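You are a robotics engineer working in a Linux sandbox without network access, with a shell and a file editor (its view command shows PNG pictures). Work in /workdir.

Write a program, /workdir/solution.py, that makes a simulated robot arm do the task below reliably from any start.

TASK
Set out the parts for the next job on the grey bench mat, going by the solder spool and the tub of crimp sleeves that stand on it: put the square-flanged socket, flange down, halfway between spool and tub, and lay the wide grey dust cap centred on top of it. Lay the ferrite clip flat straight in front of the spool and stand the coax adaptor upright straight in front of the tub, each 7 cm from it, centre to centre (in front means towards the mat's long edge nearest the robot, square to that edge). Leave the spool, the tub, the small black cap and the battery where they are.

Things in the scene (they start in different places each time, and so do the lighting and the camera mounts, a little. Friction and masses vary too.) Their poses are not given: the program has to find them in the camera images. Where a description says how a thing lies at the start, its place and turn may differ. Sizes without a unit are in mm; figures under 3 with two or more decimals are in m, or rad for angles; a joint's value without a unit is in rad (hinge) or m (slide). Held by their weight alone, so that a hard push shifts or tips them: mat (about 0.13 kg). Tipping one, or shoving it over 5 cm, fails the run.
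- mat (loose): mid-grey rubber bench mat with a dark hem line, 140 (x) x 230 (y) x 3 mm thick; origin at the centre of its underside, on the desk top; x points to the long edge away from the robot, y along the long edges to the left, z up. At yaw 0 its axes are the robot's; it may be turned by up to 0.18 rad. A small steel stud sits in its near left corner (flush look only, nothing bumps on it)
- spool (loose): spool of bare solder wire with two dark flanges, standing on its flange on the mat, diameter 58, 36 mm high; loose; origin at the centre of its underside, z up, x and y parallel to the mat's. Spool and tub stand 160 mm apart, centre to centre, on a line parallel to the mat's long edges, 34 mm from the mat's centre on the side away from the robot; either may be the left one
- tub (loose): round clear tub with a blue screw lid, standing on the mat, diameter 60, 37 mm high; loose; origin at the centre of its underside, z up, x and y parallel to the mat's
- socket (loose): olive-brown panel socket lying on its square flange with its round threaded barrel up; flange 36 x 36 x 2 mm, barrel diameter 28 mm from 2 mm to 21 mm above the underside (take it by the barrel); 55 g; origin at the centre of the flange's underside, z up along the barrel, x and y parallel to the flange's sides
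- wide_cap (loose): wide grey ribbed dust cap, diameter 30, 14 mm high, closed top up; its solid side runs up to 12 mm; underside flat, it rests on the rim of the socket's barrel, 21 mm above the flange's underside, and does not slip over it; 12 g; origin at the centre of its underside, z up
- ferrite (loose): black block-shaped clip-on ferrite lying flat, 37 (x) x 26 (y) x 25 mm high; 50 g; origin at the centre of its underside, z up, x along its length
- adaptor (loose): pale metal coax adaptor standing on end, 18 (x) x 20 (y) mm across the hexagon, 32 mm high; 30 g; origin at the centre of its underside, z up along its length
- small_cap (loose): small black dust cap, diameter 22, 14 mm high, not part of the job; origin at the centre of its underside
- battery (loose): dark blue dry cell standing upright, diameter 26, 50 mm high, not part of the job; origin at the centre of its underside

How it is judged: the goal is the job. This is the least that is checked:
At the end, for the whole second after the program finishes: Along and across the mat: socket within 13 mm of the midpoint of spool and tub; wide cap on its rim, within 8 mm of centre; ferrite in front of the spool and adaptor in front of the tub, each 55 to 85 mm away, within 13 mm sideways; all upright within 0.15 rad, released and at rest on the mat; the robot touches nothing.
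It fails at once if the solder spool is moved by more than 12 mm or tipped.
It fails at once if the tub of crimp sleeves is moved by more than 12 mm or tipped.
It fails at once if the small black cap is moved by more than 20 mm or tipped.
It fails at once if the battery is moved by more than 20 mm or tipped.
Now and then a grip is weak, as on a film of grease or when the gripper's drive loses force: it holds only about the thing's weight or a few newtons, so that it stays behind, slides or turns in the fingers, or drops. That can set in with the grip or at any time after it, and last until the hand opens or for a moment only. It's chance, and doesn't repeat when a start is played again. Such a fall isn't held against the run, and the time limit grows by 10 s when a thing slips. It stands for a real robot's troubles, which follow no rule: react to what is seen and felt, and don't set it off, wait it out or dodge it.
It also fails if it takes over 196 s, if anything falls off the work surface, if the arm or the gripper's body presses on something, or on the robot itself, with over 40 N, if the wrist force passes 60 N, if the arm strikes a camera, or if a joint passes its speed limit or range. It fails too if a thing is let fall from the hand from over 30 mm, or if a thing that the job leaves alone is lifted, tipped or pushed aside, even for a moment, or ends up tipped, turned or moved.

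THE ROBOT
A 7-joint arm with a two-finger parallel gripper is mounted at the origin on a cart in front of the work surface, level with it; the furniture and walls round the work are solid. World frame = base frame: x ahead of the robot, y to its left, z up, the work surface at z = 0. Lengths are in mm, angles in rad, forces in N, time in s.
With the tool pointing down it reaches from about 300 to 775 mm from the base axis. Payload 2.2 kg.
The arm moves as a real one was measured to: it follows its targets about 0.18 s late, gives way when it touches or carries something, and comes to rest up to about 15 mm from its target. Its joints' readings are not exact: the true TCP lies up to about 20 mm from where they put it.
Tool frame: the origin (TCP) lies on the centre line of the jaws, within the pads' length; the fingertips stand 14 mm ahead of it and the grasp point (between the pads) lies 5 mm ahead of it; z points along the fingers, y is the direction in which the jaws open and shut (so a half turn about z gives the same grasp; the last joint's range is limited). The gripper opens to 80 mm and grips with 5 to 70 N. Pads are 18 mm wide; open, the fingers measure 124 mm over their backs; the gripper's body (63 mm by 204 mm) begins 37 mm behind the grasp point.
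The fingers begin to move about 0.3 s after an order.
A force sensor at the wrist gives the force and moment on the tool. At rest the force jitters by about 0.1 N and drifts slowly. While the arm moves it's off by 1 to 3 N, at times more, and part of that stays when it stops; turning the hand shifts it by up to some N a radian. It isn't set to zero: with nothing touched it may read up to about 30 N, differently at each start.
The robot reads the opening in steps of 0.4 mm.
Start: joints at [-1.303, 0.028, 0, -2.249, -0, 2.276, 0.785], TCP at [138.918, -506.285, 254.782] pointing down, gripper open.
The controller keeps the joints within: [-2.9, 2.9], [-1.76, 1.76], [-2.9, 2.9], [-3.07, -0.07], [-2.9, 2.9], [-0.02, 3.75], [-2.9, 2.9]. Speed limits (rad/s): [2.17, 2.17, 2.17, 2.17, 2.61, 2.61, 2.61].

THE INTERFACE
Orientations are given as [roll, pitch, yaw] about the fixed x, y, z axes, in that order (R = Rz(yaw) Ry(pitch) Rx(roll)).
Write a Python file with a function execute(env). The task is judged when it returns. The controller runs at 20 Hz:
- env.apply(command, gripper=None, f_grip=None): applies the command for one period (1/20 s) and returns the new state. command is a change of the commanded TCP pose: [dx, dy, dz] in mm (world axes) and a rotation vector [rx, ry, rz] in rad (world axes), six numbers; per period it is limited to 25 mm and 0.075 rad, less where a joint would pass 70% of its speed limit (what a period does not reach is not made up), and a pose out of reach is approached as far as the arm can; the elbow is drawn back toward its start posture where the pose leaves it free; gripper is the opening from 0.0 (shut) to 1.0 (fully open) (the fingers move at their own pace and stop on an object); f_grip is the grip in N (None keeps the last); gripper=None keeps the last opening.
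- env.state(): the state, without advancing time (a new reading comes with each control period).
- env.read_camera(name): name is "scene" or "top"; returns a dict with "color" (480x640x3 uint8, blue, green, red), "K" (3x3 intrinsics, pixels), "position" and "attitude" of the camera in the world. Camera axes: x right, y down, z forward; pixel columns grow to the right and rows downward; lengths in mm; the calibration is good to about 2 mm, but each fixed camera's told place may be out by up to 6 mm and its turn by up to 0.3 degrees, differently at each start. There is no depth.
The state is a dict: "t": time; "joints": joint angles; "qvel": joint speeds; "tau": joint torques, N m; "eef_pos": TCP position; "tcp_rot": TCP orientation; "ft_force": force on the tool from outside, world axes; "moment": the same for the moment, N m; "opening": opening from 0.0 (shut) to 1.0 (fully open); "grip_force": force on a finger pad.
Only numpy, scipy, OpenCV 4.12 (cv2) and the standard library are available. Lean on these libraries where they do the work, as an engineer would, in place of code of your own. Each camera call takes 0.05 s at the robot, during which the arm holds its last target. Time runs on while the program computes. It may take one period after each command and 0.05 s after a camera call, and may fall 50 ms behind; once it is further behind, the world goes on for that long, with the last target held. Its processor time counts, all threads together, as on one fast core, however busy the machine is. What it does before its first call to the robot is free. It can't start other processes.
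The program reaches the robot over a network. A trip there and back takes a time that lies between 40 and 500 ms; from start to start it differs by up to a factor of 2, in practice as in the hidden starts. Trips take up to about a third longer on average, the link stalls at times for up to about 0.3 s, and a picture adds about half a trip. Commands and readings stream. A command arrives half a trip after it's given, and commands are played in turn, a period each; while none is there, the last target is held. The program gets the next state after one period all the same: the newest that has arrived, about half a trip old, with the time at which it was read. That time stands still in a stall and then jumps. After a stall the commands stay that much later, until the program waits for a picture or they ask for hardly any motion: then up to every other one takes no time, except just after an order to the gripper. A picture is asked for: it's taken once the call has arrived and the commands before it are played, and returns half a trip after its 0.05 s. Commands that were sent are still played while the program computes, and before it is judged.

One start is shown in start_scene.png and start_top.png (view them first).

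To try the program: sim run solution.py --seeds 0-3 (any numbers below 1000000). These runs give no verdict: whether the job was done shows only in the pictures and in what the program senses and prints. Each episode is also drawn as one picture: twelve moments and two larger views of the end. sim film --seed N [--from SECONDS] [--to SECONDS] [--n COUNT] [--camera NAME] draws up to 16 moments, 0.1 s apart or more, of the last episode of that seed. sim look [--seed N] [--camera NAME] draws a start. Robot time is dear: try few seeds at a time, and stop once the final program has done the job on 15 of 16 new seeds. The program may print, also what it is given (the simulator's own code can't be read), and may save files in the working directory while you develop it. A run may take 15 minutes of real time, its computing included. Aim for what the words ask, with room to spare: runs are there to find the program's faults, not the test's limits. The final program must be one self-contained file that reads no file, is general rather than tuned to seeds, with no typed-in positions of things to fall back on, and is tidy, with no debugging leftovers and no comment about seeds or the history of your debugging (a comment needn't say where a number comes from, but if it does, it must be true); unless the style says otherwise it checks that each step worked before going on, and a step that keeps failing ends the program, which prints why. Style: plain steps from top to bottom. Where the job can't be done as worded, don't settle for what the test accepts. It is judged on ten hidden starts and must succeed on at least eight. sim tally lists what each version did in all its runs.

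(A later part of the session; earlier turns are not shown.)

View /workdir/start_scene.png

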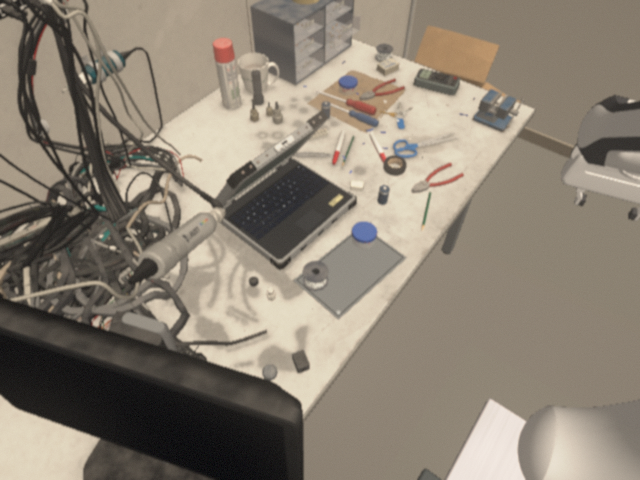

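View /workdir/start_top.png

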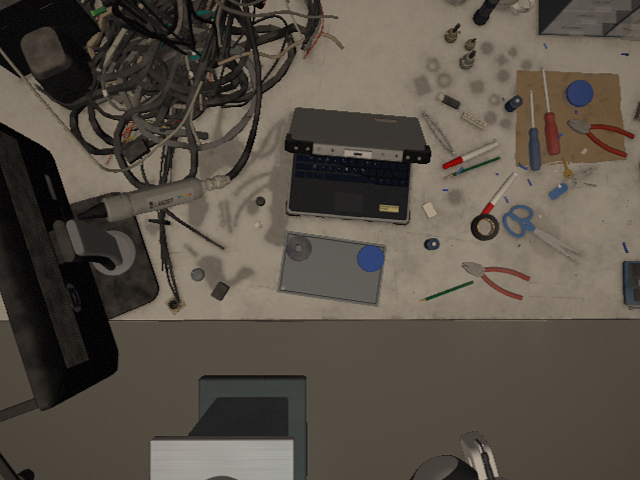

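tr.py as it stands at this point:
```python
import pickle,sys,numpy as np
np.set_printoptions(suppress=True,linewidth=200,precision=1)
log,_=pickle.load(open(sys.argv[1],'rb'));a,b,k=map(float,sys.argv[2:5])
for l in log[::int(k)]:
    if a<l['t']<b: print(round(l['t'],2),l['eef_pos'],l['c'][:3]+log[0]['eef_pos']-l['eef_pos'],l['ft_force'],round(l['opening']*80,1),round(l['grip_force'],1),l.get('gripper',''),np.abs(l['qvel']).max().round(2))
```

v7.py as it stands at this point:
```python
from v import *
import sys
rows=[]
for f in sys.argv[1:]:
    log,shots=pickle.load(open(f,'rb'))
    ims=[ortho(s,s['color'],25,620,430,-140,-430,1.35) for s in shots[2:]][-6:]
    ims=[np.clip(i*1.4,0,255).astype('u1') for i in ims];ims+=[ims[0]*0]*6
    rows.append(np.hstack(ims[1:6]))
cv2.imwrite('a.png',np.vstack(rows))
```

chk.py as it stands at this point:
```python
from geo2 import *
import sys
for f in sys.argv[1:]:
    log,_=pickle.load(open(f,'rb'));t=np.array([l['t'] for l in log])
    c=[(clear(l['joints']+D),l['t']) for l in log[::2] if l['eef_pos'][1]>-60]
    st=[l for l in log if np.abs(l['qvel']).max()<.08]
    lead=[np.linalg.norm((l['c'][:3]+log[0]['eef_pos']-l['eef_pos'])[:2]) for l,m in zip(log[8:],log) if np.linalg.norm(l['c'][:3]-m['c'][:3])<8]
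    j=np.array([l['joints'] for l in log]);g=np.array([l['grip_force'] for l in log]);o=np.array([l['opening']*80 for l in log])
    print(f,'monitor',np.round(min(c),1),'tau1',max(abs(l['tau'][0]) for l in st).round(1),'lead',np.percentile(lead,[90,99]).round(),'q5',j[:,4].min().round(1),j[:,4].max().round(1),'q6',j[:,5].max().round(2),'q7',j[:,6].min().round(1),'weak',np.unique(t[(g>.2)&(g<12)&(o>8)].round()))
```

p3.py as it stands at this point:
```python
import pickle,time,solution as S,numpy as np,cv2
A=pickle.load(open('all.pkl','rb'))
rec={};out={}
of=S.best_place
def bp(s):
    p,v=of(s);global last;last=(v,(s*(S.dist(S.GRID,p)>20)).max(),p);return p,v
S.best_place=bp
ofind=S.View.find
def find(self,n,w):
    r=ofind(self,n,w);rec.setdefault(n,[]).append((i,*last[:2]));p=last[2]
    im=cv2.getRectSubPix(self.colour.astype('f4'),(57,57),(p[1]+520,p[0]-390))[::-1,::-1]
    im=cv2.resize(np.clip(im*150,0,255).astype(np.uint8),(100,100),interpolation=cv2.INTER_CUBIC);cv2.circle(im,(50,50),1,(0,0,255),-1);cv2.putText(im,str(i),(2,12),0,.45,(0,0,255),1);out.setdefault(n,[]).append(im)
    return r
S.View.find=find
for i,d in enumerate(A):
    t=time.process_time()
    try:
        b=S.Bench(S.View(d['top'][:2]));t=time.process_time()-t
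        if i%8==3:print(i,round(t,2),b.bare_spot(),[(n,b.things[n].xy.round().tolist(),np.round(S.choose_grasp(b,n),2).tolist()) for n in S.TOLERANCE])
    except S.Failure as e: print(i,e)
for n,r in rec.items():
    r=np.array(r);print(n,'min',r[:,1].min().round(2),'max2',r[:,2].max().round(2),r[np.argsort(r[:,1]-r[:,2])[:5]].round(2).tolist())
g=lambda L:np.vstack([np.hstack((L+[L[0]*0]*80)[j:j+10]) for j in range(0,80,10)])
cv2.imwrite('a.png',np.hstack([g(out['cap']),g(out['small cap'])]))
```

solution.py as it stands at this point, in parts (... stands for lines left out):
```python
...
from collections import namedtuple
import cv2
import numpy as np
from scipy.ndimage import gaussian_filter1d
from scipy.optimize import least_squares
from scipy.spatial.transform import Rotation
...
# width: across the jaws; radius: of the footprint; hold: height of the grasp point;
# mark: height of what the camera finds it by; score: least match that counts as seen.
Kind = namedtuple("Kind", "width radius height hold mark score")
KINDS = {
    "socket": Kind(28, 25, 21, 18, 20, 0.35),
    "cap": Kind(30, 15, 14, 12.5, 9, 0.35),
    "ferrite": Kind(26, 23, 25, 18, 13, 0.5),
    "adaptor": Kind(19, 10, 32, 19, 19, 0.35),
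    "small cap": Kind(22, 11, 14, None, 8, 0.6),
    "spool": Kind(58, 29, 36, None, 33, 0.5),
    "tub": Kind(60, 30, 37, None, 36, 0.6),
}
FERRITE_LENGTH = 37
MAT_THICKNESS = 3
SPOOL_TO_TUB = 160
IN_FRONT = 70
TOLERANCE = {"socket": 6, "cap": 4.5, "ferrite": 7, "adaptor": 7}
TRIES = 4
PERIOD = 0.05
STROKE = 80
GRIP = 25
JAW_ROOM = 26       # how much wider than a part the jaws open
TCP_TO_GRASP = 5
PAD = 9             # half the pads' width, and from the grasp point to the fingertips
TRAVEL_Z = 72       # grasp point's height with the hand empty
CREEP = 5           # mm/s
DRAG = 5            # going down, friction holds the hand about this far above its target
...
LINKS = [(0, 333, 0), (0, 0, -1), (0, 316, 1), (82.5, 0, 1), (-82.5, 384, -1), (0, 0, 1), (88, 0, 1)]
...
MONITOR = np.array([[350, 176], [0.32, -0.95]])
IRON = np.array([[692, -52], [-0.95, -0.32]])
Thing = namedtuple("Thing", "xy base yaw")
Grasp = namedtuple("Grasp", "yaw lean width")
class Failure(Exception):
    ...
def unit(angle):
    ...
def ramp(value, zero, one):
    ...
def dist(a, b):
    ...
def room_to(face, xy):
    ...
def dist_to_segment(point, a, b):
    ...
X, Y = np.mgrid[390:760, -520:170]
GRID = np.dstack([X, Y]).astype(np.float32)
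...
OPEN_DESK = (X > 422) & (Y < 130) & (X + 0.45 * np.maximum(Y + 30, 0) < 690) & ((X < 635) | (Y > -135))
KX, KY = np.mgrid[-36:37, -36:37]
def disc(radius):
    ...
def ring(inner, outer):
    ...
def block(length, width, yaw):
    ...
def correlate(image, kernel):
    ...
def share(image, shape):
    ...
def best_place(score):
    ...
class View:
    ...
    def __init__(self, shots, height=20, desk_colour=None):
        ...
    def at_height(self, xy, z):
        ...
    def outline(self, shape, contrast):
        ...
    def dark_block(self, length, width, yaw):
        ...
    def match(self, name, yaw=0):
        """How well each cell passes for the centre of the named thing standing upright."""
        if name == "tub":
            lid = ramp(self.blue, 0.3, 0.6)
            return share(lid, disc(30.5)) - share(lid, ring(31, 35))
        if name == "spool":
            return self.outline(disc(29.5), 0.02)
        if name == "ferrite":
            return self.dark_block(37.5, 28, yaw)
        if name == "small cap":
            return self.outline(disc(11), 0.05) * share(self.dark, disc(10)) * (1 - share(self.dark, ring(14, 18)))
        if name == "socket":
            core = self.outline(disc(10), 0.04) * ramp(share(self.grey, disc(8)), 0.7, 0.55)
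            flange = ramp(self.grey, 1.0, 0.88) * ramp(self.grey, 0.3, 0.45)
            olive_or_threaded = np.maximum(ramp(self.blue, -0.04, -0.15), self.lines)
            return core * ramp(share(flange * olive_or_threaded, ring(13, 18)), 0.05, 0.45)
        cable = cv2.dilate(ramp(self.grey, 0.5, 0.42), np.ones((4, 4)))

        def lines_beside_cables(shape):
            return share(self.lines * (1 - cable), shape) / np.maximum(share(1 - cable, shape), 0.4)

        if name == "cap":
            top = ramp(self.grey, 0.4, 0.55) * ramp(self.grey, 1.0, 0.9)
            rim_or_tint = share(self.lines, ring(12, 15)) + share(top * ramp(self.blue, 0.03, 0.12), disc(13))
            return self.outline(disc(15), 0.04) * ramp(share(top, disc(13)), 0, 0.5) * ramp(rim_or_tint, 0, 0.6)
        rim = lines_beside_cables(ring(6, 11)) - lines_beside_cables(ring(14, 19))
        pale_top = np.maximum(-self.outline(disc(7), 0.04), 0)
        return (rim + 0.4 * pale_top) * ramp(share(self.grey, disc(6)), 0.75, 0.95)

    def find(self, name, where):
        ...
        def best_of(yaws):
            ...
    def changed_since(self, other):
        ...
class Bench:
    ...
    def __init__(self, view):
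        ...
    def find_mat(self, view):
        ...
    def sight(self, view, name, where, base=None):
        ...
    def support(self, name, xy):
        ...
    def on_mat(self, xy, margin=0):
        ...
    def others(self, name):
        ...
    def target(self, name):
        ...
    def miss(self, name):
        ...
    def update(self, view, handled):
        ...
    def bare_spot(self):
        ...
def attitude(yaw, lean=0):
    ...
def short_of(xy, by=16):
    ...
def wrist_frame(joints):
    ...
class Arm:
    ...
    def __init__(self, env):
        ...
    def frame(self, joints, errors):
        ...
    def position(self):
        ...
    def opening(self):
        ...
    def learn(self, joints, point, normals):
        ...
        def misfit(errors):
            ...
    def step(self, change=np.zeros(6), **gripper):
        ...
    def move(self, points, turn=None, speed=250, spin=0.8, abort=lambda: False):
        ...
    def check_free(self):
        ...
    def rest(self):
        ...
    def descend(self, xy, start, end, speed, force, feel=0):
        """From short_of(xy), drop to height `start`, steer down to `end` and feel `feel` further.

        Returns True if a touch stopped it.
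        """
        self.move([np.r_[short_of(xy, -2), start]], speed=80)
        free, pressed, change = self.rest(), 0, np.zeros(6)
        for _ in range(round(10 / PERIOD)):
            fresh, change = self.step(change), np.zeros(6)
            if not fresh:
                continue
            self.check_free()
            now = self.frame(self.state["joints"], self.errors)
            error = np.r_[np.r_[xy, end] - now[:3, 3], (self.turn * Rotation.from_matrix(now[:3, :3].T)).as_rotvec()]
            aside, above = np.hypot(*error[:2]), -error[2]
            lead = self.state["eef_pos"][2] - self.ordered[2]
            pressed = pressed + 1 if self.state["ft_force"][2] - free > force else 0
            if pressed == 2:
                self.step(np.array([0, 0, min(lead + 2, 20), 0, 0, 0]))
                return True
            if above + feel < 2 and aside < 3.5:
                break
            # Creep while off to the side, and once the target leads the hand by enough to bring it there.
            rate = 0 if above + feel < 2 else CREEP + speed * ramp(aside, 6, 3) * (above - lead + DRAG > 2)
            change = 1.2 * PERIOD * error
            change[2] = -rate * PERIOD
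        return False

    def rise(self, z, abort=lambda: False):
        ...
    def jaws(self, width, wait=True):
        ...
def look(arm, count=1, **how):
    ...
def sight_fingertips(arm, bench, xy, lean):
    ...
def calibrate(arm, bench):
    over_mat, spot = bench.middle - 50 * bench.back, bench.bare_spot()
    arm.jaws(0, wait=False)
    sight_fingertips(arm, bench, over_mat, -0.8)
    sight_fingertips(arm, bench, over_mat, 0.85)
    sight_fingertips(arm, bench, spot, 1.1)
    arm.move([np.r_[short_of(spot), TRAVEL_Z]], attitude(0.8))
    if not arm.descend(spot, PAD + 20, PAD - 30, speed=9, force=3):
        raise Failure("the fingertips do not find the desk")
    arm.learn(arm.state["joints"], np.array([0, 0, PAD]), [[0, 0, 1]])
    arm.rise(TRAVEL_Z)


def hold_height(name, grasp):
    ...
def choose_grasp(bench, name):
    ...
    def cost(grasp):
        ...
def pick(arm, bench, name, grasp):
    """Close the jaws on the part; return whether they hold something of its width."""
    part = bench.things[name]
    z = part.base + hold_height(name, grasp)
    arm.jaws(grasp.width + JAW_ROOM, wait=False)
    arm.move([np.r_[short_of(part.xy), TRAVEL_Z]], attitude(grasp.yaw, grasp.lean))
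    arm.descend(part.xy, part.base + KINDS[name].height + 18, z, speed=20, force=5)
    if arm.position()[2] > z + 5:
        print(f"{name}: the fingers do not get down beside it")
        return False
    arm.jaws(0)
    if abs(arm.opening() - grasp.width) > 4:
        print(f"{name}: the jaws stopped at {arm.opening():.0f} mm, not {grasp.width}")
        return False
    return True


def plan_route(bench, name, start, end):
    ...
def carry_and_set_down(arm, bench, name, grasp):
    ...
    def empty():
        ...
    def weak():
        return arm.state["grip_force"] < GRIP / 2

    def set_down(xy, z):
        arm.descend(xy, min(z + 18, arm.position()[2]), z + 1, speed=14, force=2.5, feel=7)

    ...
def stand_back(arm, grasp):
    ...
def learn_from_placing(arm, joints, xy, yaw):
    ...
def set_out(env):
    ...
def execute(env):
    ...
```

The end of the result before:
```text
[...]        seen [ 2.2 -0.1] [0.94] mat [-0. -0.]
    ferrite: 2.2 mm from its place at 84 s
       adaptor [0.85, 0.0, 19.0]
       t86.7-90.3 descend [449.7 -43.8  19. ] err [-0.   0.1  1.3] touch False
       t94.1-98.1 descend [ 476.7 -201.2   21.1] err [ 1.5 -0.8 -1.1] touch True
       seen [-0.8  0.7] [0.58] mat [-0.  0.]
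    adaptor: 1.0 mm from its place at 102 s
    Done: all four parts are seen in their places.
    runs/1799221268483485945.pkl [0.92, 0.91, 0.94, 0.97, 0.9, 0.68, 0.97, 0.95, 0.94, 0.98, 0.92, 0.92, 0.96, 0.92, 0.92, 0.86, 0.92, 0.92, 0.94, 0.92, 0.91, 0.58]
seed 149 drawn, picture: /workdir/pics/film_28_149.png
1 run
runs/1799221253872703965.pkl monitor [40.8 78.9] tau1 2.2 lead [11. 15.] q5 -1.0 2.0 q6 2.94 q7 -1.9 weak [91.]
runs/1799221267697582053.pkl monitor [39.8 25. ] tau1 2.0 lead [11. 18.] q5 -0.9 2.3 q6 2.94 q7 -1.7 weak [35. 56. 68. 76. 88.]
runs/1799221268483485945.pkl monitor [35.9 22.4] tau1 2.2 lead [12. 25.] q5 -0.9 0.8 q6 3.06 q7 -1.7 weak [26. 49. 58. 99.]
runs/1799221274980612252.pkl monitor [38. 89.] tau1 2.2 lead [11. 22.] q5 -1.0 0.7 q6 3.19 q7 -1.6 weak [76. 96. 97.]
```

```bash
cd /workdir; python3 tr.py runs/1799221274980612252.pkl 86.5 98.5 3; python3 v7.py runs/*; sim tally | tail -5
```

View /workdir/a.png

View /workdir/pics/film_27_9.png

```text
86.59 [462.4   9.4  28.1] [ 6.3 -0.1 -3.7] [-3.5 -0.8 -2.9] 37.2 0.0  0.02
86.73 [462.5   9.5  28.1] [ 6.2 -0.3 -3.7] [-3.4 -0.8 -3.1] 25.8 25.0  0.02
86.89 [462.5   9.5  28.1] [ 6.2 -0.3 -3.7] [-3.3 -0.7 -3. ] 25.8 25.0  0.02
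86.96 [462.5   9.6  28.1] [-0.1 -0.5 -3.2] [-3.3 -0.6 -3. ] 25.8 25.0  0.02
87.19 [462.6   9.6  28.1] [-0.6 -0.5  1.6] [-3.3 -0.7 -3.1] 25.8 25.0  0.02
87.34 [462.6   9.7  28.1] [-1.5 -0.4 12.2] [-3.5 -0.6 -3.1] 25.8 25.0  0.01
87.48 [462.6   9.7  28.1] [-2.5 -0.4 22.7] [-3.6 -0.5 -2.6] 25.8 25.0  0.01
87.64 [462.6   9.7  28.1] [-3.  -0.3 27.5] [-3.7 -0.8 -2.5] 25.8 25.0  0.01
87.79 [462.7   9.7  28.2] [-3.1 -0.3 27.9] [-3.4 -0.8 -4.3] 25.8 25.0  0.02
87.94 [463.    9.2  31.6] [-3.5  0.2 24.5] [-3.7  0.2 -4.7] 25.8 20.3  0.18
88.09 [464.3   8.4  40.6] [-4.7  1.  15.5] [-4.1 -0.8 -4.2] 25.8 12.6  0.2
88.23 [465.7   8.2  48.1] [-6.1  1.2  8. ] [-3.7 -0.2 -3.9] 25.8 12.6  0.1
88.39 [466.2   8.1  50.7] [-6.6  1.3  5.4] [-3.6 -0.8 -3.2] 25.8 12.6  0.01
88.54 [466.    8.1  50.6] [-6.4  0.3  5.5] [-3.7 -0.7 -3.5] 25.8 12.6  0.01
88.69 [466.    8.3  50.6] [ -5.8 -10.5   5.2] [-3.7 -0.6 -3.7] 25.8 12.6  0.01
88.84 [465.9   8.6  50.6] [ -4.5 -33.7   4.7] [-3.5 -0.6 -3.6] 25.8 12.6  0.01
88.99 [465.9   8.9  50.6] [ -3.1 -59.8   4. ] [-3.6 -0.6 -3.6] 25.8 12.6  0.01
89.14 [465.9   8.5  50.6] [ -1.7 -85.3   3.4] [-3.3 -0.8 -3.5] 25.8 12.6  0.08
89.29 [466.    0.5  50.5] [  -0.2 -103.2    2.9] [-4.3 -0.2 -3.2] 25.8 12.6  0.16
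89.44 [465.5 -21.2  50.5] [   2.4 -107.3    2.7] [-3.3 -1.5 -4.1] 25.8 12.6  0.19
89.58 [463.6 -48.1  50.6] [   6.6 -105.6    2.6] [-4.5 -0.5 -4.8] 25.8 12.6  0.23
89.74 [461.1 -77.2  51.5] [  8.  -93.2   1.7] [-4.6 -0.  -4.5] 25.8 12.6  0.22
89.89 [ 460.7 -102.6   54.1] [  5.1 -70.4  -0.9] [-4.1 -1.1 -3.2] 25.8 12.6  0.21
90.04 [ 462.1 -127.2   56.5] [  3.2 -45.5  -3.4] [-3.7  0.5 -4.9] 25.8 12.6  0.2
90.19 [ 463.5 -151.2   57.2] [  4.  -22.6  -4.6] [-3.1 -1.6 -4.2] 25.8 12.6  0.21
90.34 [ 462.7 -168.    56.3] [11.6 -8.8 -5.2] [-3.1 -1.4 -2.6] 25.8 12.6  0.2
90.49 [ 461.1 -172.    54.9] [18.9 -7.2 -5.1] [-2.9 -0.7 -3.7] 25.8 12.6  0.13
90.63 [ 460.9 -172.    54.6] [20.1 -7.8 -5.1] [-2.8 -0.8 -3.7] 25.8 12.6  0.05
90.79 [ 462.5 -172.4   54.8] [18.5 -7.4 -5.3] [-3.8 -0.7 -4.4] 25.8 12.6  0.08
90.94 [ 467.9 -173.8   54.6] [13.1 -5.9 -5.1] [-3.2 -0.2 -4.1] 25.8 12.6  0.15
91.09 [ 473.3 -175.9   53.4] [ 7.7 -3.9 -3.8] [-3.7 -1.  -3.9] 25.8 12.6  0.1
91.24 [ 475.5 -177.    51.9] [ 5.5 -2.8 -2.3] [-3.  -0.7 -3.5] 25.8 12.6  0.04
91.39 [ 476.  -177.    51.2] [ 5.  -2.8 -1.6] [-3.1 -0.5 -4. ] 25.8 12.6  0.03
91.53 [ 476.2 -176.7   51.1] [ 5.1 -3.4 -3.1] [-3.  -0.3 -4. ] 25.8 12.6  0.03
91.69 [ 476.4 -176.5   51.1] [ 5.3 -4.2 -5.2] [-3.2 -0.4 -4. ] 25.8 12.6  0.03
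91.84 [ 476.4 -176.3   51. ] [ 5.7 -5.  -7.2] [-3.1 -0.4 -4.1] 25.8 12.6  0.03
91.99 [ 476.5 -176.2   51. ] [ 6.  -5.8 -9.2] [-3.2 -0.6 -4. ] 25.8 12.6  0.03
92.14 [ 476.3 -176.4   50.3] [  6.5  -6.3 -10.5] [-3.1 -0.3 -4.2] 25.8 12.6  0.03
92.29 [ 476.2 -176.8   48.7] [  7.   -6.5 -10.9] [-3.2 -0.4 -3.8] 25.8 12.6  0.04
92.44 [ 476.2 -177.3   46.7] [  7.5  -6.5 -11.2] [-3.3 -0.5 -4. ] 25.8 12.6  0.04
92.59 [ 476.2 -177.9   44.7] [  7.9  -6.4 -11.7] [-3.  -0.4 -3.6] 25.8 12.6  0.04
92.74 [ 476.4 -178.5   42.9] [  8.1  -6.1 -12.7] [-2.5 -0.9 -3.8] 25.8 12.6  0.04
92.89 [ 476.8 -179.2   41.1] [  8.1  -5.7 -12.3] [-3.6 -0.9 -4.3] 25.8 12.6  0.04
93.04 [ 477.2 -179.7   38.9] [  8.   -5.3 -10.8] [-2.9 -0.7 -3.9] 25.8 12.6  0.05
93.19 [ 477.6 -180.2   36.4] [ 7.8 -4.9 -9.1] [-3.3 -0.3 -4.1] 25.8 12.6  0.06
93.33 [ 478.  -180.5   33.9] [ 7.6 -4.5 -7.3] [-3.5 -0.7 -3.4] 25.8 12.6  0.06
93.49 [ 478.5 -180.8   32. ] [ 7.2 -4.1 -6.1] [-3.5 -0.3 -2.3] 25.8 12.6  0.04
93.63 [ 479.1 -181.    31.9] [ 6.7 -3.8 -6.8] [-3.5 -0.5 -3. ] 25.8 12.6  0.03
93.79 [ 479.6 -181.2   31.9] [ 6.  -3.4 -7.6] [-3.2 -0.5 -2.3] 25.8 12.6  0.02
93.94 [ 480.  -181.3   31.7] [ 5.4 -3.1 -8.2] [-3.5 -0.7 -2.4] 25.8 12.6  0.02
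94.09 [ 480.3 -181.3   31.4] [ 4.9 -2.9 -8.5] [-3.4 -0.4 -2.5] 25.8 12.6  0.02
94.24 [ 480.4 -181.3   30.8] [ 4.5 -2.6 -8.7] [-3.4 -0.6 -2.3] 25.8 12.6  0.02
94.39 [ 480.5 -181.3   30.1] [ 4.1 -2.4 -8.8] [-3.4 -1.  -1.9] 25.8 12.6  0.02
94.54 [ 480.4 -181.2   29.5] [ 3.8 -2.2 -8.9] [-2.9 -1.2 -2.3] 25.8 12.6  0.02
94.69 [ 480.3 -181.3   28.9] [ 3.6 -2.  -9.1] [-2.8 -0.9 -2. ] 25.8 12.6  0.01
94.84 [ 480.1 -181.1   28.2] [ 3.6 -1.9 -9.1] [-2.8 -0.9 -2.2] 25.8 12.6  0.01
94.99 [ 479.8 -181.    27.5] [ 3.8 -2.  -8.7] [-2.8 -0.9 -2.5] 25.8 12.6  0.01
95.14 [ 479.5 -180.7   26.7] [ 4.1 -2.3 -7.9] [-2.8 -1.  -2.7] 25.8 12.6  0.01
95.28 [ 479.2 -180.5   26.1] [ 4.4 -2.5 -7.2] [-2.4 -1.1 -2.1] 25.8 12.6  0.01
95.44 [ 478.9 -180.3   25.3] [ 4.7 -2.7 -6.5] [-2.6 -1.  -2.1] 25.8 12.6  0.01
95.59 [ 478.7 -180.2   24.9] [ 4.8 -2.8 -6.1] [-2.5 -1.3 -2.1] 25.8 12.6  0.01
95.74 [ 479.2 -178.9   24.8] [ 4.4 -4.1 -5.9] [-3.8  0.3  0.7] 34.3 2.1  0.03
95.89 [ 480.1 -176.7   24.8] [ 3.4 -6.3 -6. ] [-4.1  1.4  1.4] 48.7 2.3  0.02
96.04 [ 480.3 -176.4   24.8] [ 3.2 -6.5 -6. ] [-3.8  1.6  0.8] 52.0 2.1  0.01
96.19 [ 480.3 -176.4   24.8] [-1.7 -4.8 -6. ] [-3.9  1.6  0.8] 52.0 2.0  0.01
96.34 [ 480.3 -176.4   24.8] [-1.8 -4.7 -4.5] [-3.9  1.6  0.5] 52.0 1.9  0.01
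96.49 [ 480.4 -176.4   24.8] [-1.9 -4.1  3.4] [-3.8  1.5  0.5] 52.0 1.9  0.01
96.64 [ 480.3 -176.4   24.8] [-2.1 -3.  16.2] [-4.   1.7  0.5] 52.0 2.0  0.01
96.78 [ 480.3 -176.4   24.8] [-2.3 -2.  29.4] [-3.9  1.5  0.7] 52.0 2.0  0.01
96.94 [ 480.4 -176.7   25.1] [-2.6 -0.6 42.5] [-3.4 -0.1 -3.8] 52.0 0.0  0.02
97.09 [ 481.3 -178.5   29.3] [-3.6  2.2 51. ] [-2.6 -0.2 -3.7] 52.0 0.0  0.14
97.24 [ 483.3 -179.1   40.7] [-5.7  3.4 47.4] [-3.  -0.3 -4.8] 52.0 0.0  0.24
97.39 [ 485.8 -178.6   55.7] [-8.3  3.1 34. ] [-3.1 -0.9 -3.4] 52.0 0.0  0.27
97.54 [ 487.5 -177.9   70. ] [-13.8   2.3  19.4] [-3.1  0.2 -3. ] 52.0 0.0  0.23
97.69 [ 487.6 -177.1   80.9] [-34.5   1.3   7.5] [-2.8 -0.9 -3.2] 52.0 0.0  0.14
97.84 [ 486.7 -176.6   85.6] [-66.5   0.5   1.1] [-2.6 -0.7 -2.9] 52.0 0.0  0.04
97.99 [ 483.4 -176.3   84.8] [-89.6  -0.1   0.4] [-2.2 -0.2 -3.1] 52.0 0.0  0.1
98.14 [ 470.1 -176.2   81.6] [-84.4  -0.3   3.2] [-1.  -0.5 -3.2] 52.0 0.0  0.37
98.29 [ 444.3 -177.2   78. ] [-59.    0.6   6.8] [-2.2 -2.  -4.7] 52.0 0.0  0.59
98.44 [ 415.1 -177.5   76. ] [-29.8   1.    8.8] [-5.3  0.2 -5.7] 52.0 0.0  0.51
version 6, ex3.py: 1 runs, on seeds 6; peak wrist force 2 N, highest fall 0 mm, largest shift of a thing to be left alone 0 mm
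version 7, dev.py: 3 runs, on seeds 5-7; peak wrist force 9 N, highest fall 10 mm, largest shift of a thing to be left alone 3 mm
version 8, dev.py: 3 runs, on seeds 6-8; peak wrist force 9 N, highest fall 0 mm, largest shift of a thing to be left alone 0 mm
version 9, dev.py: 4 runs, on seeds 9,102,149,157; peak wrist force 8 N, highest fall 0 mm, largest shift of a thing to be left alone 9 mm
The program as it stands hasn't run.
```

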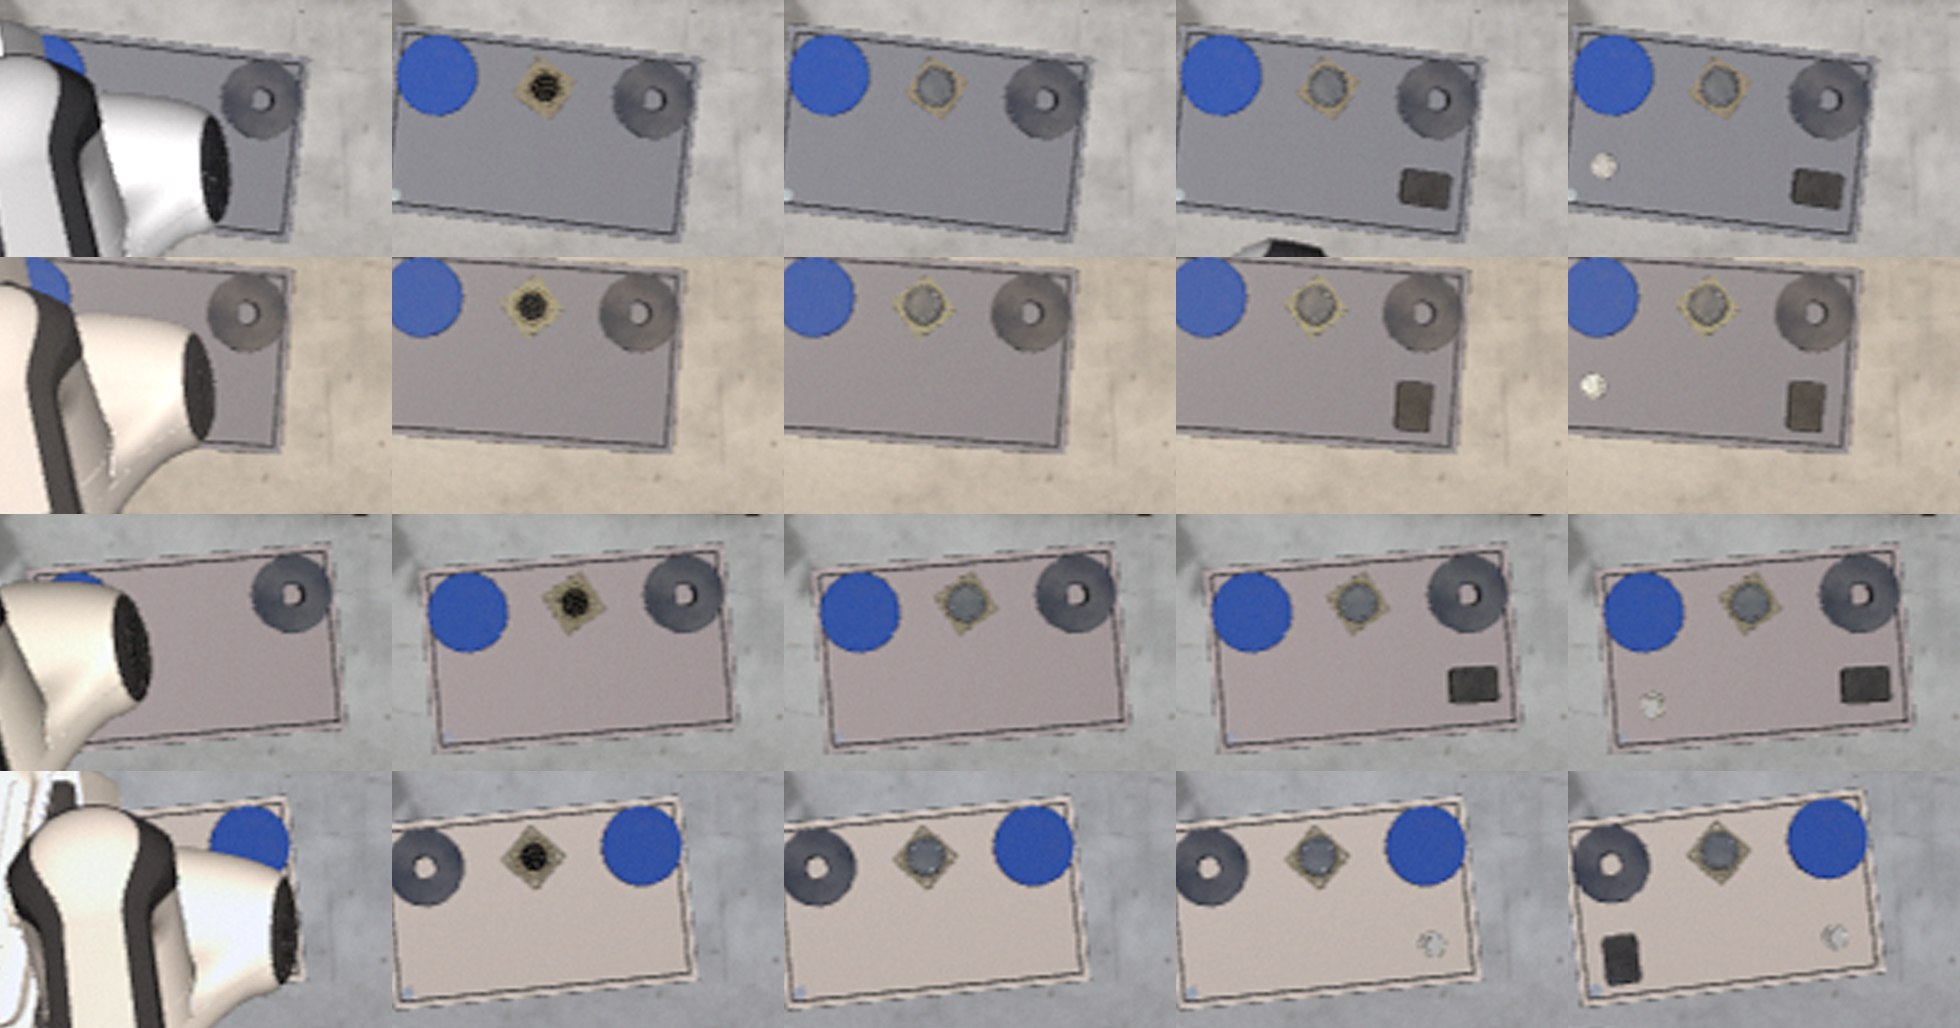

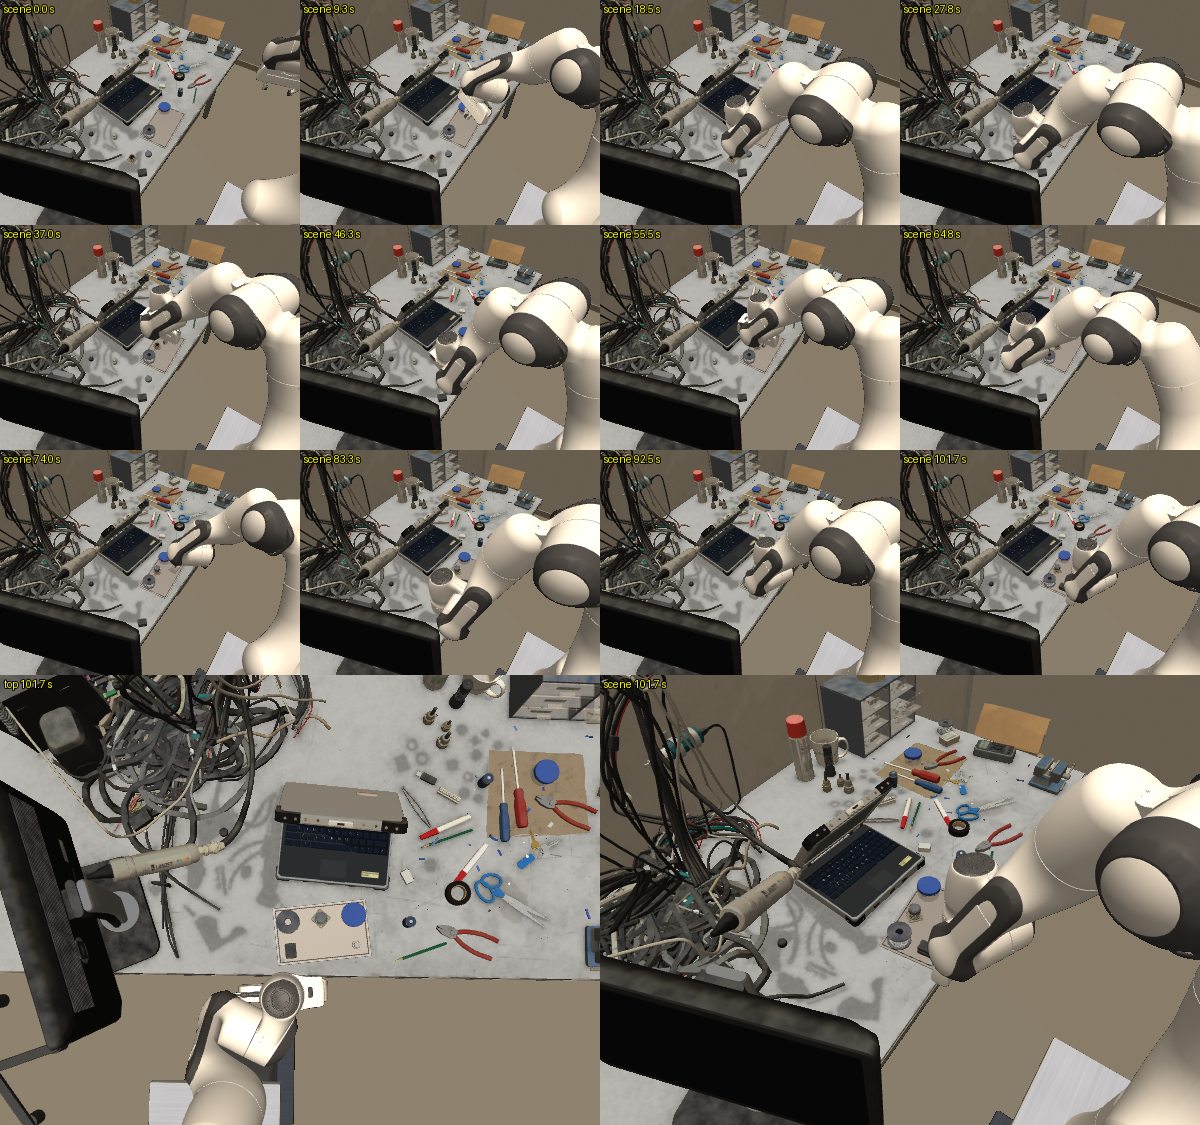

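```bash
cd /workdir; python3 - <<'E'
s=open('solution.py').read()
def rep(a,b):
    global s
    assert s.count(a)==1,a
    s=s.replace(a,b)
def between(a,b,new):
    global s
    i=s.index(a);j=s.index(b,i);s=s[:i]+new+s[j:]
between("            if pressed == 2:","    def rise(",'''            down = above + feel < COAST
            if pressed == 2 or (down and aside < 3.5):
                break
            # Creep while off to the side, and once the target leads the hand by enough to bring it there.
            rate = 0 if down else CREEP + speed * ramp(aside, 6, 3) * (above - lead + DRAG > COAST)
            change = 1.2 * PERIOD * error
            change[2] = -rate * PERIOD
        if pressed == 2 or feel:
            self.step(np.array([0, 0, np.clip(lead + 2, 0, 20), 0, 0, 0]))     # stop pressing
        return pressed == 2

''')
rep("free, pressed, change = self.rest(), 0, np.zeros(6)","free, pressed, lead, change = self.rest(), 0, 0, np.zeros(6)")
rep("DRAG = 5  ","COAST = 3           # a creeping hand goes on this far after it is told to stop\nDRAG = 5  ")
rep("        arm.descend(xy, min(z + 18, arm.position()[2]), z + 1, speed=14, force=2.5, feel=7)","        # Feel only a little beyond z: if the part slides in the fingers, their tips must not reach the mat.\n        arm.descend(xy, min(z + 18, arm.position()[2]), z, speed=14, force=2, feel=5)")
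rep("< GRIP / 2","< 0.7 * GRIP")
rep("arm.move([np.r_[short_of(spot), TRAVEL_Z]], attitude(0.8))","arm.move([np.r_[short_of(spot), TRAVEL_Z]], attitude(np.pi / 2))")
rep("rim + 0.4 * pale_top","rim + 0.5 * pale_top")
rep("Kind(19, 10, 32, 19, 19, 0.35)","Kind(19, 10, 32, 19, 19, 0.37)")
rep("if arm.position()[2] > z + 5:","if arm.position()[2] > z + 6:")
open('solution.py','w').write(s)
s=open('p3.py').read()
s=s.replace("if i%8==3:print(i,round(t,2),b.bare_spot(),[(n,b.things[n].xy.round().tolist(),np.round(S.choose_grasp(b,n),2).tolist()) for n in S.TOLERANCE])","sp=b.bare_spot();rec.setdefault('spot',[]).append((i,min(S.dist(sp,t.xy)-k.radius for t,k in b.others(None)),0));rec.setdefault('dark',[]).append((i,S.dist(S.GRID,sp)[b.first.grey<.55].min(),0))")
open('p3.py','w').write(s)
E
python3 p3.py; cat solution.py tail.py > dev.py; mv runs/* old; sim run dev.py --seeds 200-203 | grep -v 'jaws [456]'; python3 chk.py runs/*; sim tally | tail -2
```

```text
0 the adaptor is not to be seen standing upright
tub min 0.88 max2 0.23 [[79.0, 0.88, 0.22], [35.0, 0.88, 0.21], [32.0, 0.9, 0.22], [25.0, 0.9, 0.22], [26.0, 0.9, 0.22]]
spool min 0.71 max2 0.36 [[31.0, 0.78, 0.3], [42.0, 0.79, 0.29], [56.0, 0.86, 0.36], [0.0, 0.8, 0.28], [61.0, 0.71, 0.19]]
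ferrite min 0.64 max2 0.32 [[68.0, 0.7, 0.32], [53.0, 0.64, 0.17], [39.0, 0.84, 0.28], [26.0, 0.74, 0.17], [2.0, 0.78, 0.2]]
socket min 0.79 max2 0.32 [[17.0, 0.95, 0.32], [30.0, 0.96, 0.32], [10.0, 0.94, 0.27], [6.0, 0.94, 0.27], [7.0, 0.79, 0.12]]
cap min 0.45 max2 0.37 [[44.0, 0.45, 0.27], [6.0, 0.76, 0.3], [33.0, 0.74, 0.26], [77.0, 0.76, 0.27], [4.0, 0.74, 0.22]]
adaptor min 0.35 max2 0.35 [[0.0, 0.35, 0.27], [33.0, 0.54, 0.35], [41.0, 0.48, 0.28], [20.0, 0.5, 0.29], [75.0, 0.49, 0.28]]
small cap min 0.43 max2 0.53 [[17.0, 0.47, 0.45], [39.0, 0.43, 0.36], [9.0, 0.46, 0.38], [36.0, 0.46, 0.38], [35.0, 0.76, 0.45]]
spot min 41.75 max2 0.0 [[1.0, 41.75, 0.0], [56.0, 45.0, 0.0], [10.0, 45.0, 0.0], [54.0, 45.0, 0.0], [15.0, 45.0, 0.0]]
dark min 41.63 max2 0.0 [[1.0, 41.63, 0.0], [5.0, 44.38, 0.0], [11.0, 44.38, 0.0], [22.0, 44.38, 0.0], [26.0, 44.38, 0.0]]
seed 200: ran (95.87 s, 2.1 s of it while the program computed)
  peaks (forces smoothed over 0.04 s; joint_speed as a share of its limit): {'wrist_N': 7.92, 'joint_speed': 0.38}
  printed:
       t14.0-17.8 descend [520. -98. -21.] err [ 0.2 -0.2 33.8] touch True
       t19.0 cal [-4.6 13.   9.1 -2.7 13.3 -2.7 -0. ] [-2.7 -1.6]
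       socket [1.6, 0.4, 28.0]
       t20.2-23.3 descend [489.9  92.   20.5] err [-0.7 -1.5  2.8] touch False
       t24.3 jaws 0 25.4 24.9 [490.4  91.3  19.2]
       t28.8-33.2 descend [ 558.1 -274.9   22.3] err [ 1.2 -1.   0. ] touch True
       seen [0.9 2.1] [0.95] mat [-0.  0.]
    socket: 2.3 mm from its place at 39 s
       cap [0.85, 0.0, 30.0]
       t41.0-44.3 descend [469.3 -65.8  12.5] err [-0.5  0.   2. ] touch False
       t45.4 jaws 0 27.7 25.0 [469.8 -66.2  11.5]
       t49.0-52.9 descend [ 559.2 -273.    35.5] err [ 1.  -0.8  0.3] touch True
       seen [-0.1  0.9] [0.87] mat [-0.  0.]
    cap: 0.9 mm from its place at 58 s
       adaptor [0.85, 0.0, 19.0]
       t59.9-63.4 descend [560.4 -33.2  19. ] err [-0.3 -0.3  2.3] touch False
       t64.4 jaws 0 17.3 25.0 [560.9 -33.7  17.8]
       t68.2-72.0 descend [ 479.5 -345.9   20.9] err [ 1.  -0.8 -0.1] touch True
       seen [ 2.3 -0.1] [0.64] mat [-0. -0.]
    adaptor: 2.3 mm from its place at 76 s
       ferrite [0.42, 0.0, 26.0]
       t78.4-81.8 descend [538.   40.8  18. ] err [-0.4 -0.3  2.6] touch False
       t82.8 jaws 0 25.8 25.0 [538.5  40.9  17.1]
       t85.9-89.6 descend [ 498.1 -187.7   20.1] err [ 0.6 -0.5 -0.1] touch True
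       seen [ 1.6 -0.2] [0.92] mat [-0.  0.]
    ferrite: 1.6 mm from its place at 94 s
    Done: all four parts are seen in their places.
    runs/1799221577674460916.pkl [0.92, 0.92, 0.93, 0.94, 0.97, 0.77, 0.96, 0.94, 0.95, 0.94, 0.92, 0.92, 0.95, 0.92, 0.92, 0.87, 0.92, 0.92, 0.64, 0.92, 0.92, 0.92]
seed 201: ran (100.95 s, 2.09 s of it while the program computed)
  peaks (forces smoothed over 0.04 s; joint_speed as a share of its limit): {'wrist_N': 7.99, 'joint_speed': 0.41}
  printed:
       t15.4-19.9 descend [527.   8. -21.] err [ 0.3 -0.2 28.6] touch True
       t21.1 cal [ -2.5   9.6   6.5 -11.3  17.3   4.7  -0. ] [0.1 5.8]
       socket [0.85, 0.0, 28.0]
       t22.5-26.0 descend [533.2 -85.8  18. ] err [-0.2 -0.3  2.7] touch False
       t27.1 jaws 0 26.2 24.9 [534.  -86.3  16.5]
       t30.8-35.3 descend [ 570.6 -257.6   19.5] err [ 0.7 -0.9 -0. ] touch True
       seen [-0.8 -0.2] [0.97] mat [ 0. -0.]
    socket: 0.8 mm from its place at 41 s
       cap [0.7, 0.0, 30.0]
       t43.1-46.6 descend [582.  -16.2  12.5] err [-0.1  0.2  2.8] touch False
       t47.8 jaws 0 28.0 24.9 [582.9 -16.3  11.2]
       t51.9-56.0 descend [ 569.8 -257.5   35.2] err [ 1.3 -1.5 -0.1] touch True
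       seen [-0.3  1.6] [0.9] mat [ 0. -0.]
    cap: 1.7 mm from its place at 62 s
       adaptor [0.85, 0.0, 19.0]
       t63.2-67.0 descend [454.1 -88.8  19. ] err [-0.  -0.6  2.6] touch False
       t68.2 jaws 0 18.1 25.0 [454.6 -89.5  18. ]
       t71.6-75.8 descend [ 503.5 -339.7   21. ] err [ 1.3 -1.3 -0. ] touch True
       seen [0.6 1.1] [0.8] mat [ 0. -0.]
    adaptor: 1.3 mm from its place at 80 s
       ferrite [-0.42, 0.0, 26.0]
       t82.4-86.0 descend [459.8 -14.6  18. ] err [ 0.2 -0.1  2.2] touch False
       t87.1 jaws 0 25.8 25.0 [460.6 -14.8  16.7]
       t90.1-94.3 descend [ 498.6 -180.8   19.7] err [ 1.1 -1.1  0.1] touch True
       seen [ 0.4 -0. ] [0.86] mat [ 0. -0.]
    ferrite: 0.4 mm from its place at 99 s
    Done: all four parts are seen in their places.
    runs/1799221581784383755.pkl [0.92, 0.94, 0.93, 0.95, 0.97, 0.74, 0.97, 0.95, 0.95, 0.98, 0.92, 0.94, 0.97, 0.92, 0.94, 0.9, 0.92, 0.94, 0.8, 0.92, 0.94, 0.86]
seed 202: ran (99.28 s, 2.1 s of it while the program computed)
  peaks (forces smoothed over 0.04 s; joint_speed as a share of its limit): {'wrist_N': 6.91, 'joint_speed': 0.39}
  printed:
       t14.5-18.5 descend [560. -64. -21.] err [ 0.4 -0.1 34.2] touch True
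       t19.6 cal [-2.3 14.9 10.6  1.1 11.8 -4.9  0. ] [ 0.7 -0.2]
       socket [0.85, 0.0, 28.0]
       t21.0-24.3 descend [495.3 -33.4  18. ] err [-0.5  0.3  2. ] touch False
       t25.3 jaws 0 25.8 24.9 [496.  -33.   17.1]
       t29.4-33.9 descend [ 561.5 -290.4   20. ] err [ 0.7 -0.6  0.4] touch True
       seen [0.  0.6] [0.97] mat [-0.  0.]
    socket: 0.6 mm from its place at 40 s
       cap [0.1, 0.0, 30.0]
       t41.5-45.1 descend [571.5  -4.9  12.5] err [-0.3 -1.3  2.3] touch False
       t46.1 jaws 0 28.4 25.0 [572.1  -5.3  11.3]
       t50.5-54.5 descend [ 561.6 -290.    35.4] err [ 1.4 -0.8  0.3] touch True
       seen [0.5 0.6] [0.91] mat [0. 0.]
    cap: 0.8 mm from its place at 60 s
       ferrite [-0.47, 0.15, 26.0]
       t61.9-65.5 descend [624.3 -39.7  18.9] err [-0.2 -0.4  1.8] touch False
       t66.5 jaws 0 25.8 25.0 [625.1 -40.   17.4]
       t71.2-75.8 descend [ 498.2 -375.    20.4] err [ 0.9 -0.7  0.2] touch True
       seen [0.8 0.2] [0.96] mat [0. 0.]
    ferrite: 0.8 mm from its place at 80 s
       adaptor [0.85, 0.0, 19.0]
       t82.2-85.9 descend [ 495.7 -143.    19. ] err [-0.   0.2  3. ] touch False
       t86.9 jaws 0 17.7 25.0 [ 496.3 -143.1   18.3]
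       t89.7-93.4 descend [ 486.7 -216.6   21.3] err [ 1.1 -0.7 -0.1] touch True
       seen [ 0.7 -0.1] [0.66] mat [ 0. -0.]
    adaptor: 0.7 mm from its place at 98 s
    Done: all four parts are seen in their places.
    runs/1799221575222456362.pkl [0.95, 0.88, 0.94, 0.96, 0.92, 0.66, 0.97, 0.96, 0.95, 0.95, 0.95, 0.88, 0.97, 0.95, 0.88, 0.91, 0.95, 0.88, 0.96, 0.95, 0.89, 0.66]
seed 203: ran (102.53 s, 2.07 s of it while the program computed)
  peaks (forces smoothed over 0.04 s; joint_speed as a share of its limit): {'wrist_N': 7.92, 'joint_speed': 0.41}
  printed:
       t15.0-19.1 descend [526.  20. -21.] err [ 0.1 -0.2 29.9] touch True
       t20.2 cal [ -0.1   9.6   9.6 -10.9  14.9   3.8   0. ] [-2.2  7.2]
       socket [0.85, 0.0, 28.0]
       t21.6-24.9 descend [601. -68.  18.] err [-0.6 -0.1  2.9] touch False
       t26.0 jaws 0 25.8 24.9 [601.5 -68.3  17.2]
       t29.9-34.3 descend [ 551.8 -254.2   20.2] err [ 0.6 -0.5 -0. ] touch True
       seen [-0.9  0. ] [0.97] mat [0. 0.]
    socket: 0.9 mm from its place at 40 s
       cap [1.75, 0.4, 30.0]
       t42.4-45.6 descend [546.3 116.1  15. ] err [-0.8 -0.7  2.5] touch False
       t46.7 jaws 0 27.7 24.9 [546.7 115.7  15. ]
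       t51.2-54.9 descend [ 550.9 -254.7   38.8] err [ 0.9 -0.4 -0.4] touch True
       seen [0.5 0.8] [0.9] mat [-0. -0.]
    cap: 0.9 mm from its place at 61 s
       adaptor [1.15, 0.0, 19.0]
       t62.8-66.3 descend [436.1  -1.5  19. ] err [-0.2 -0.1  2.8] touch False
       t67.3 jaws 0 17.3 25.0 [436.6  -1.9  18.5]
       t71.4-75.6 descend [ 474.6 -327.1   21.4] err [ 0.6 -0.5 -0. ] touch True
       seen [ 3.3 -1.2] [0.5] mat [-0. -0.]
    adaptor: 3.5 mm from its place at 80 s
       ferrite [2.41, 0.0, 26.0]
       t83.3-86.6 descend [460.9 -62.8  18. ] err [-0.4  0.   2.6] touch False
       t87.6 jaws 0 25.8 24.8 [461.4 -62.9  16.6]
       t92.6-96.2 descend [ 488.8 -168.5   19.5] err [ 1.2 -0.5  0.4] touch True
       seen [-1.8  2. ] [0.93] mat [ 0. -0.]
    ferrite: 2.7 mm from its place at 100 s
    Done: all four parts are seen in their places.
    runs/1799221585796801635.pkl [0.93, 0.85, 0.95, 0.97, 0.67, 0.65, 0.97, 0.96, 0.95, 0.98, 0.93, 0.86, 0.97, 0.93, 0.86, 0.9, 0.93, 0.85, 0.5, 0.93, 0.85, 0.93]
seed 200 drawn, picture: /workdir/pics/film_34_200.png
seed 201 drawn, picture: /workdir/pics/film_34_201.png
seed 202 drawn, picture: /workdir/pics/film_34_202.png
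seed 203 drawn, picture: /workdir/pics/film_34_203.png
4 run
runs/1799221575222456362.pkl monitor [70.1 41.9] tau1 2.0 lead [11. 17.] q5 -0.9 0.7 q6 2.91 q7 -1.6 weak [94.]
runs/1799221577674460916.pkl monitor [32.1 78.8] tau1 2.1 lead [10. 16.] q5 -0.9 0.7 q6 2.91 q7 -1.6 weak [53. 64. 73.]
runs/1799221581784383755.pkl monitor [59.8 19.5] tau1 2.1 lead [12. 24.] q5 -0.9 0.7 q6 2.92 q7 -1.6 weak [36. 68. 87.]
runs/1799221585796801635.pkl monitor [46.4 42.8] tau1 2.0 lead [11. 14.] q5 -1.0 0.7 q6 2.95 q7 -1.7 weak [35. 55. 97.]
version 10, dev.py: 4 runs, on seeds 200-203; peak wrist force 8 N, highest fall 0 mm, largest shift of a thing to be left alone 0 mm
The program as it stands hasn't run.
```

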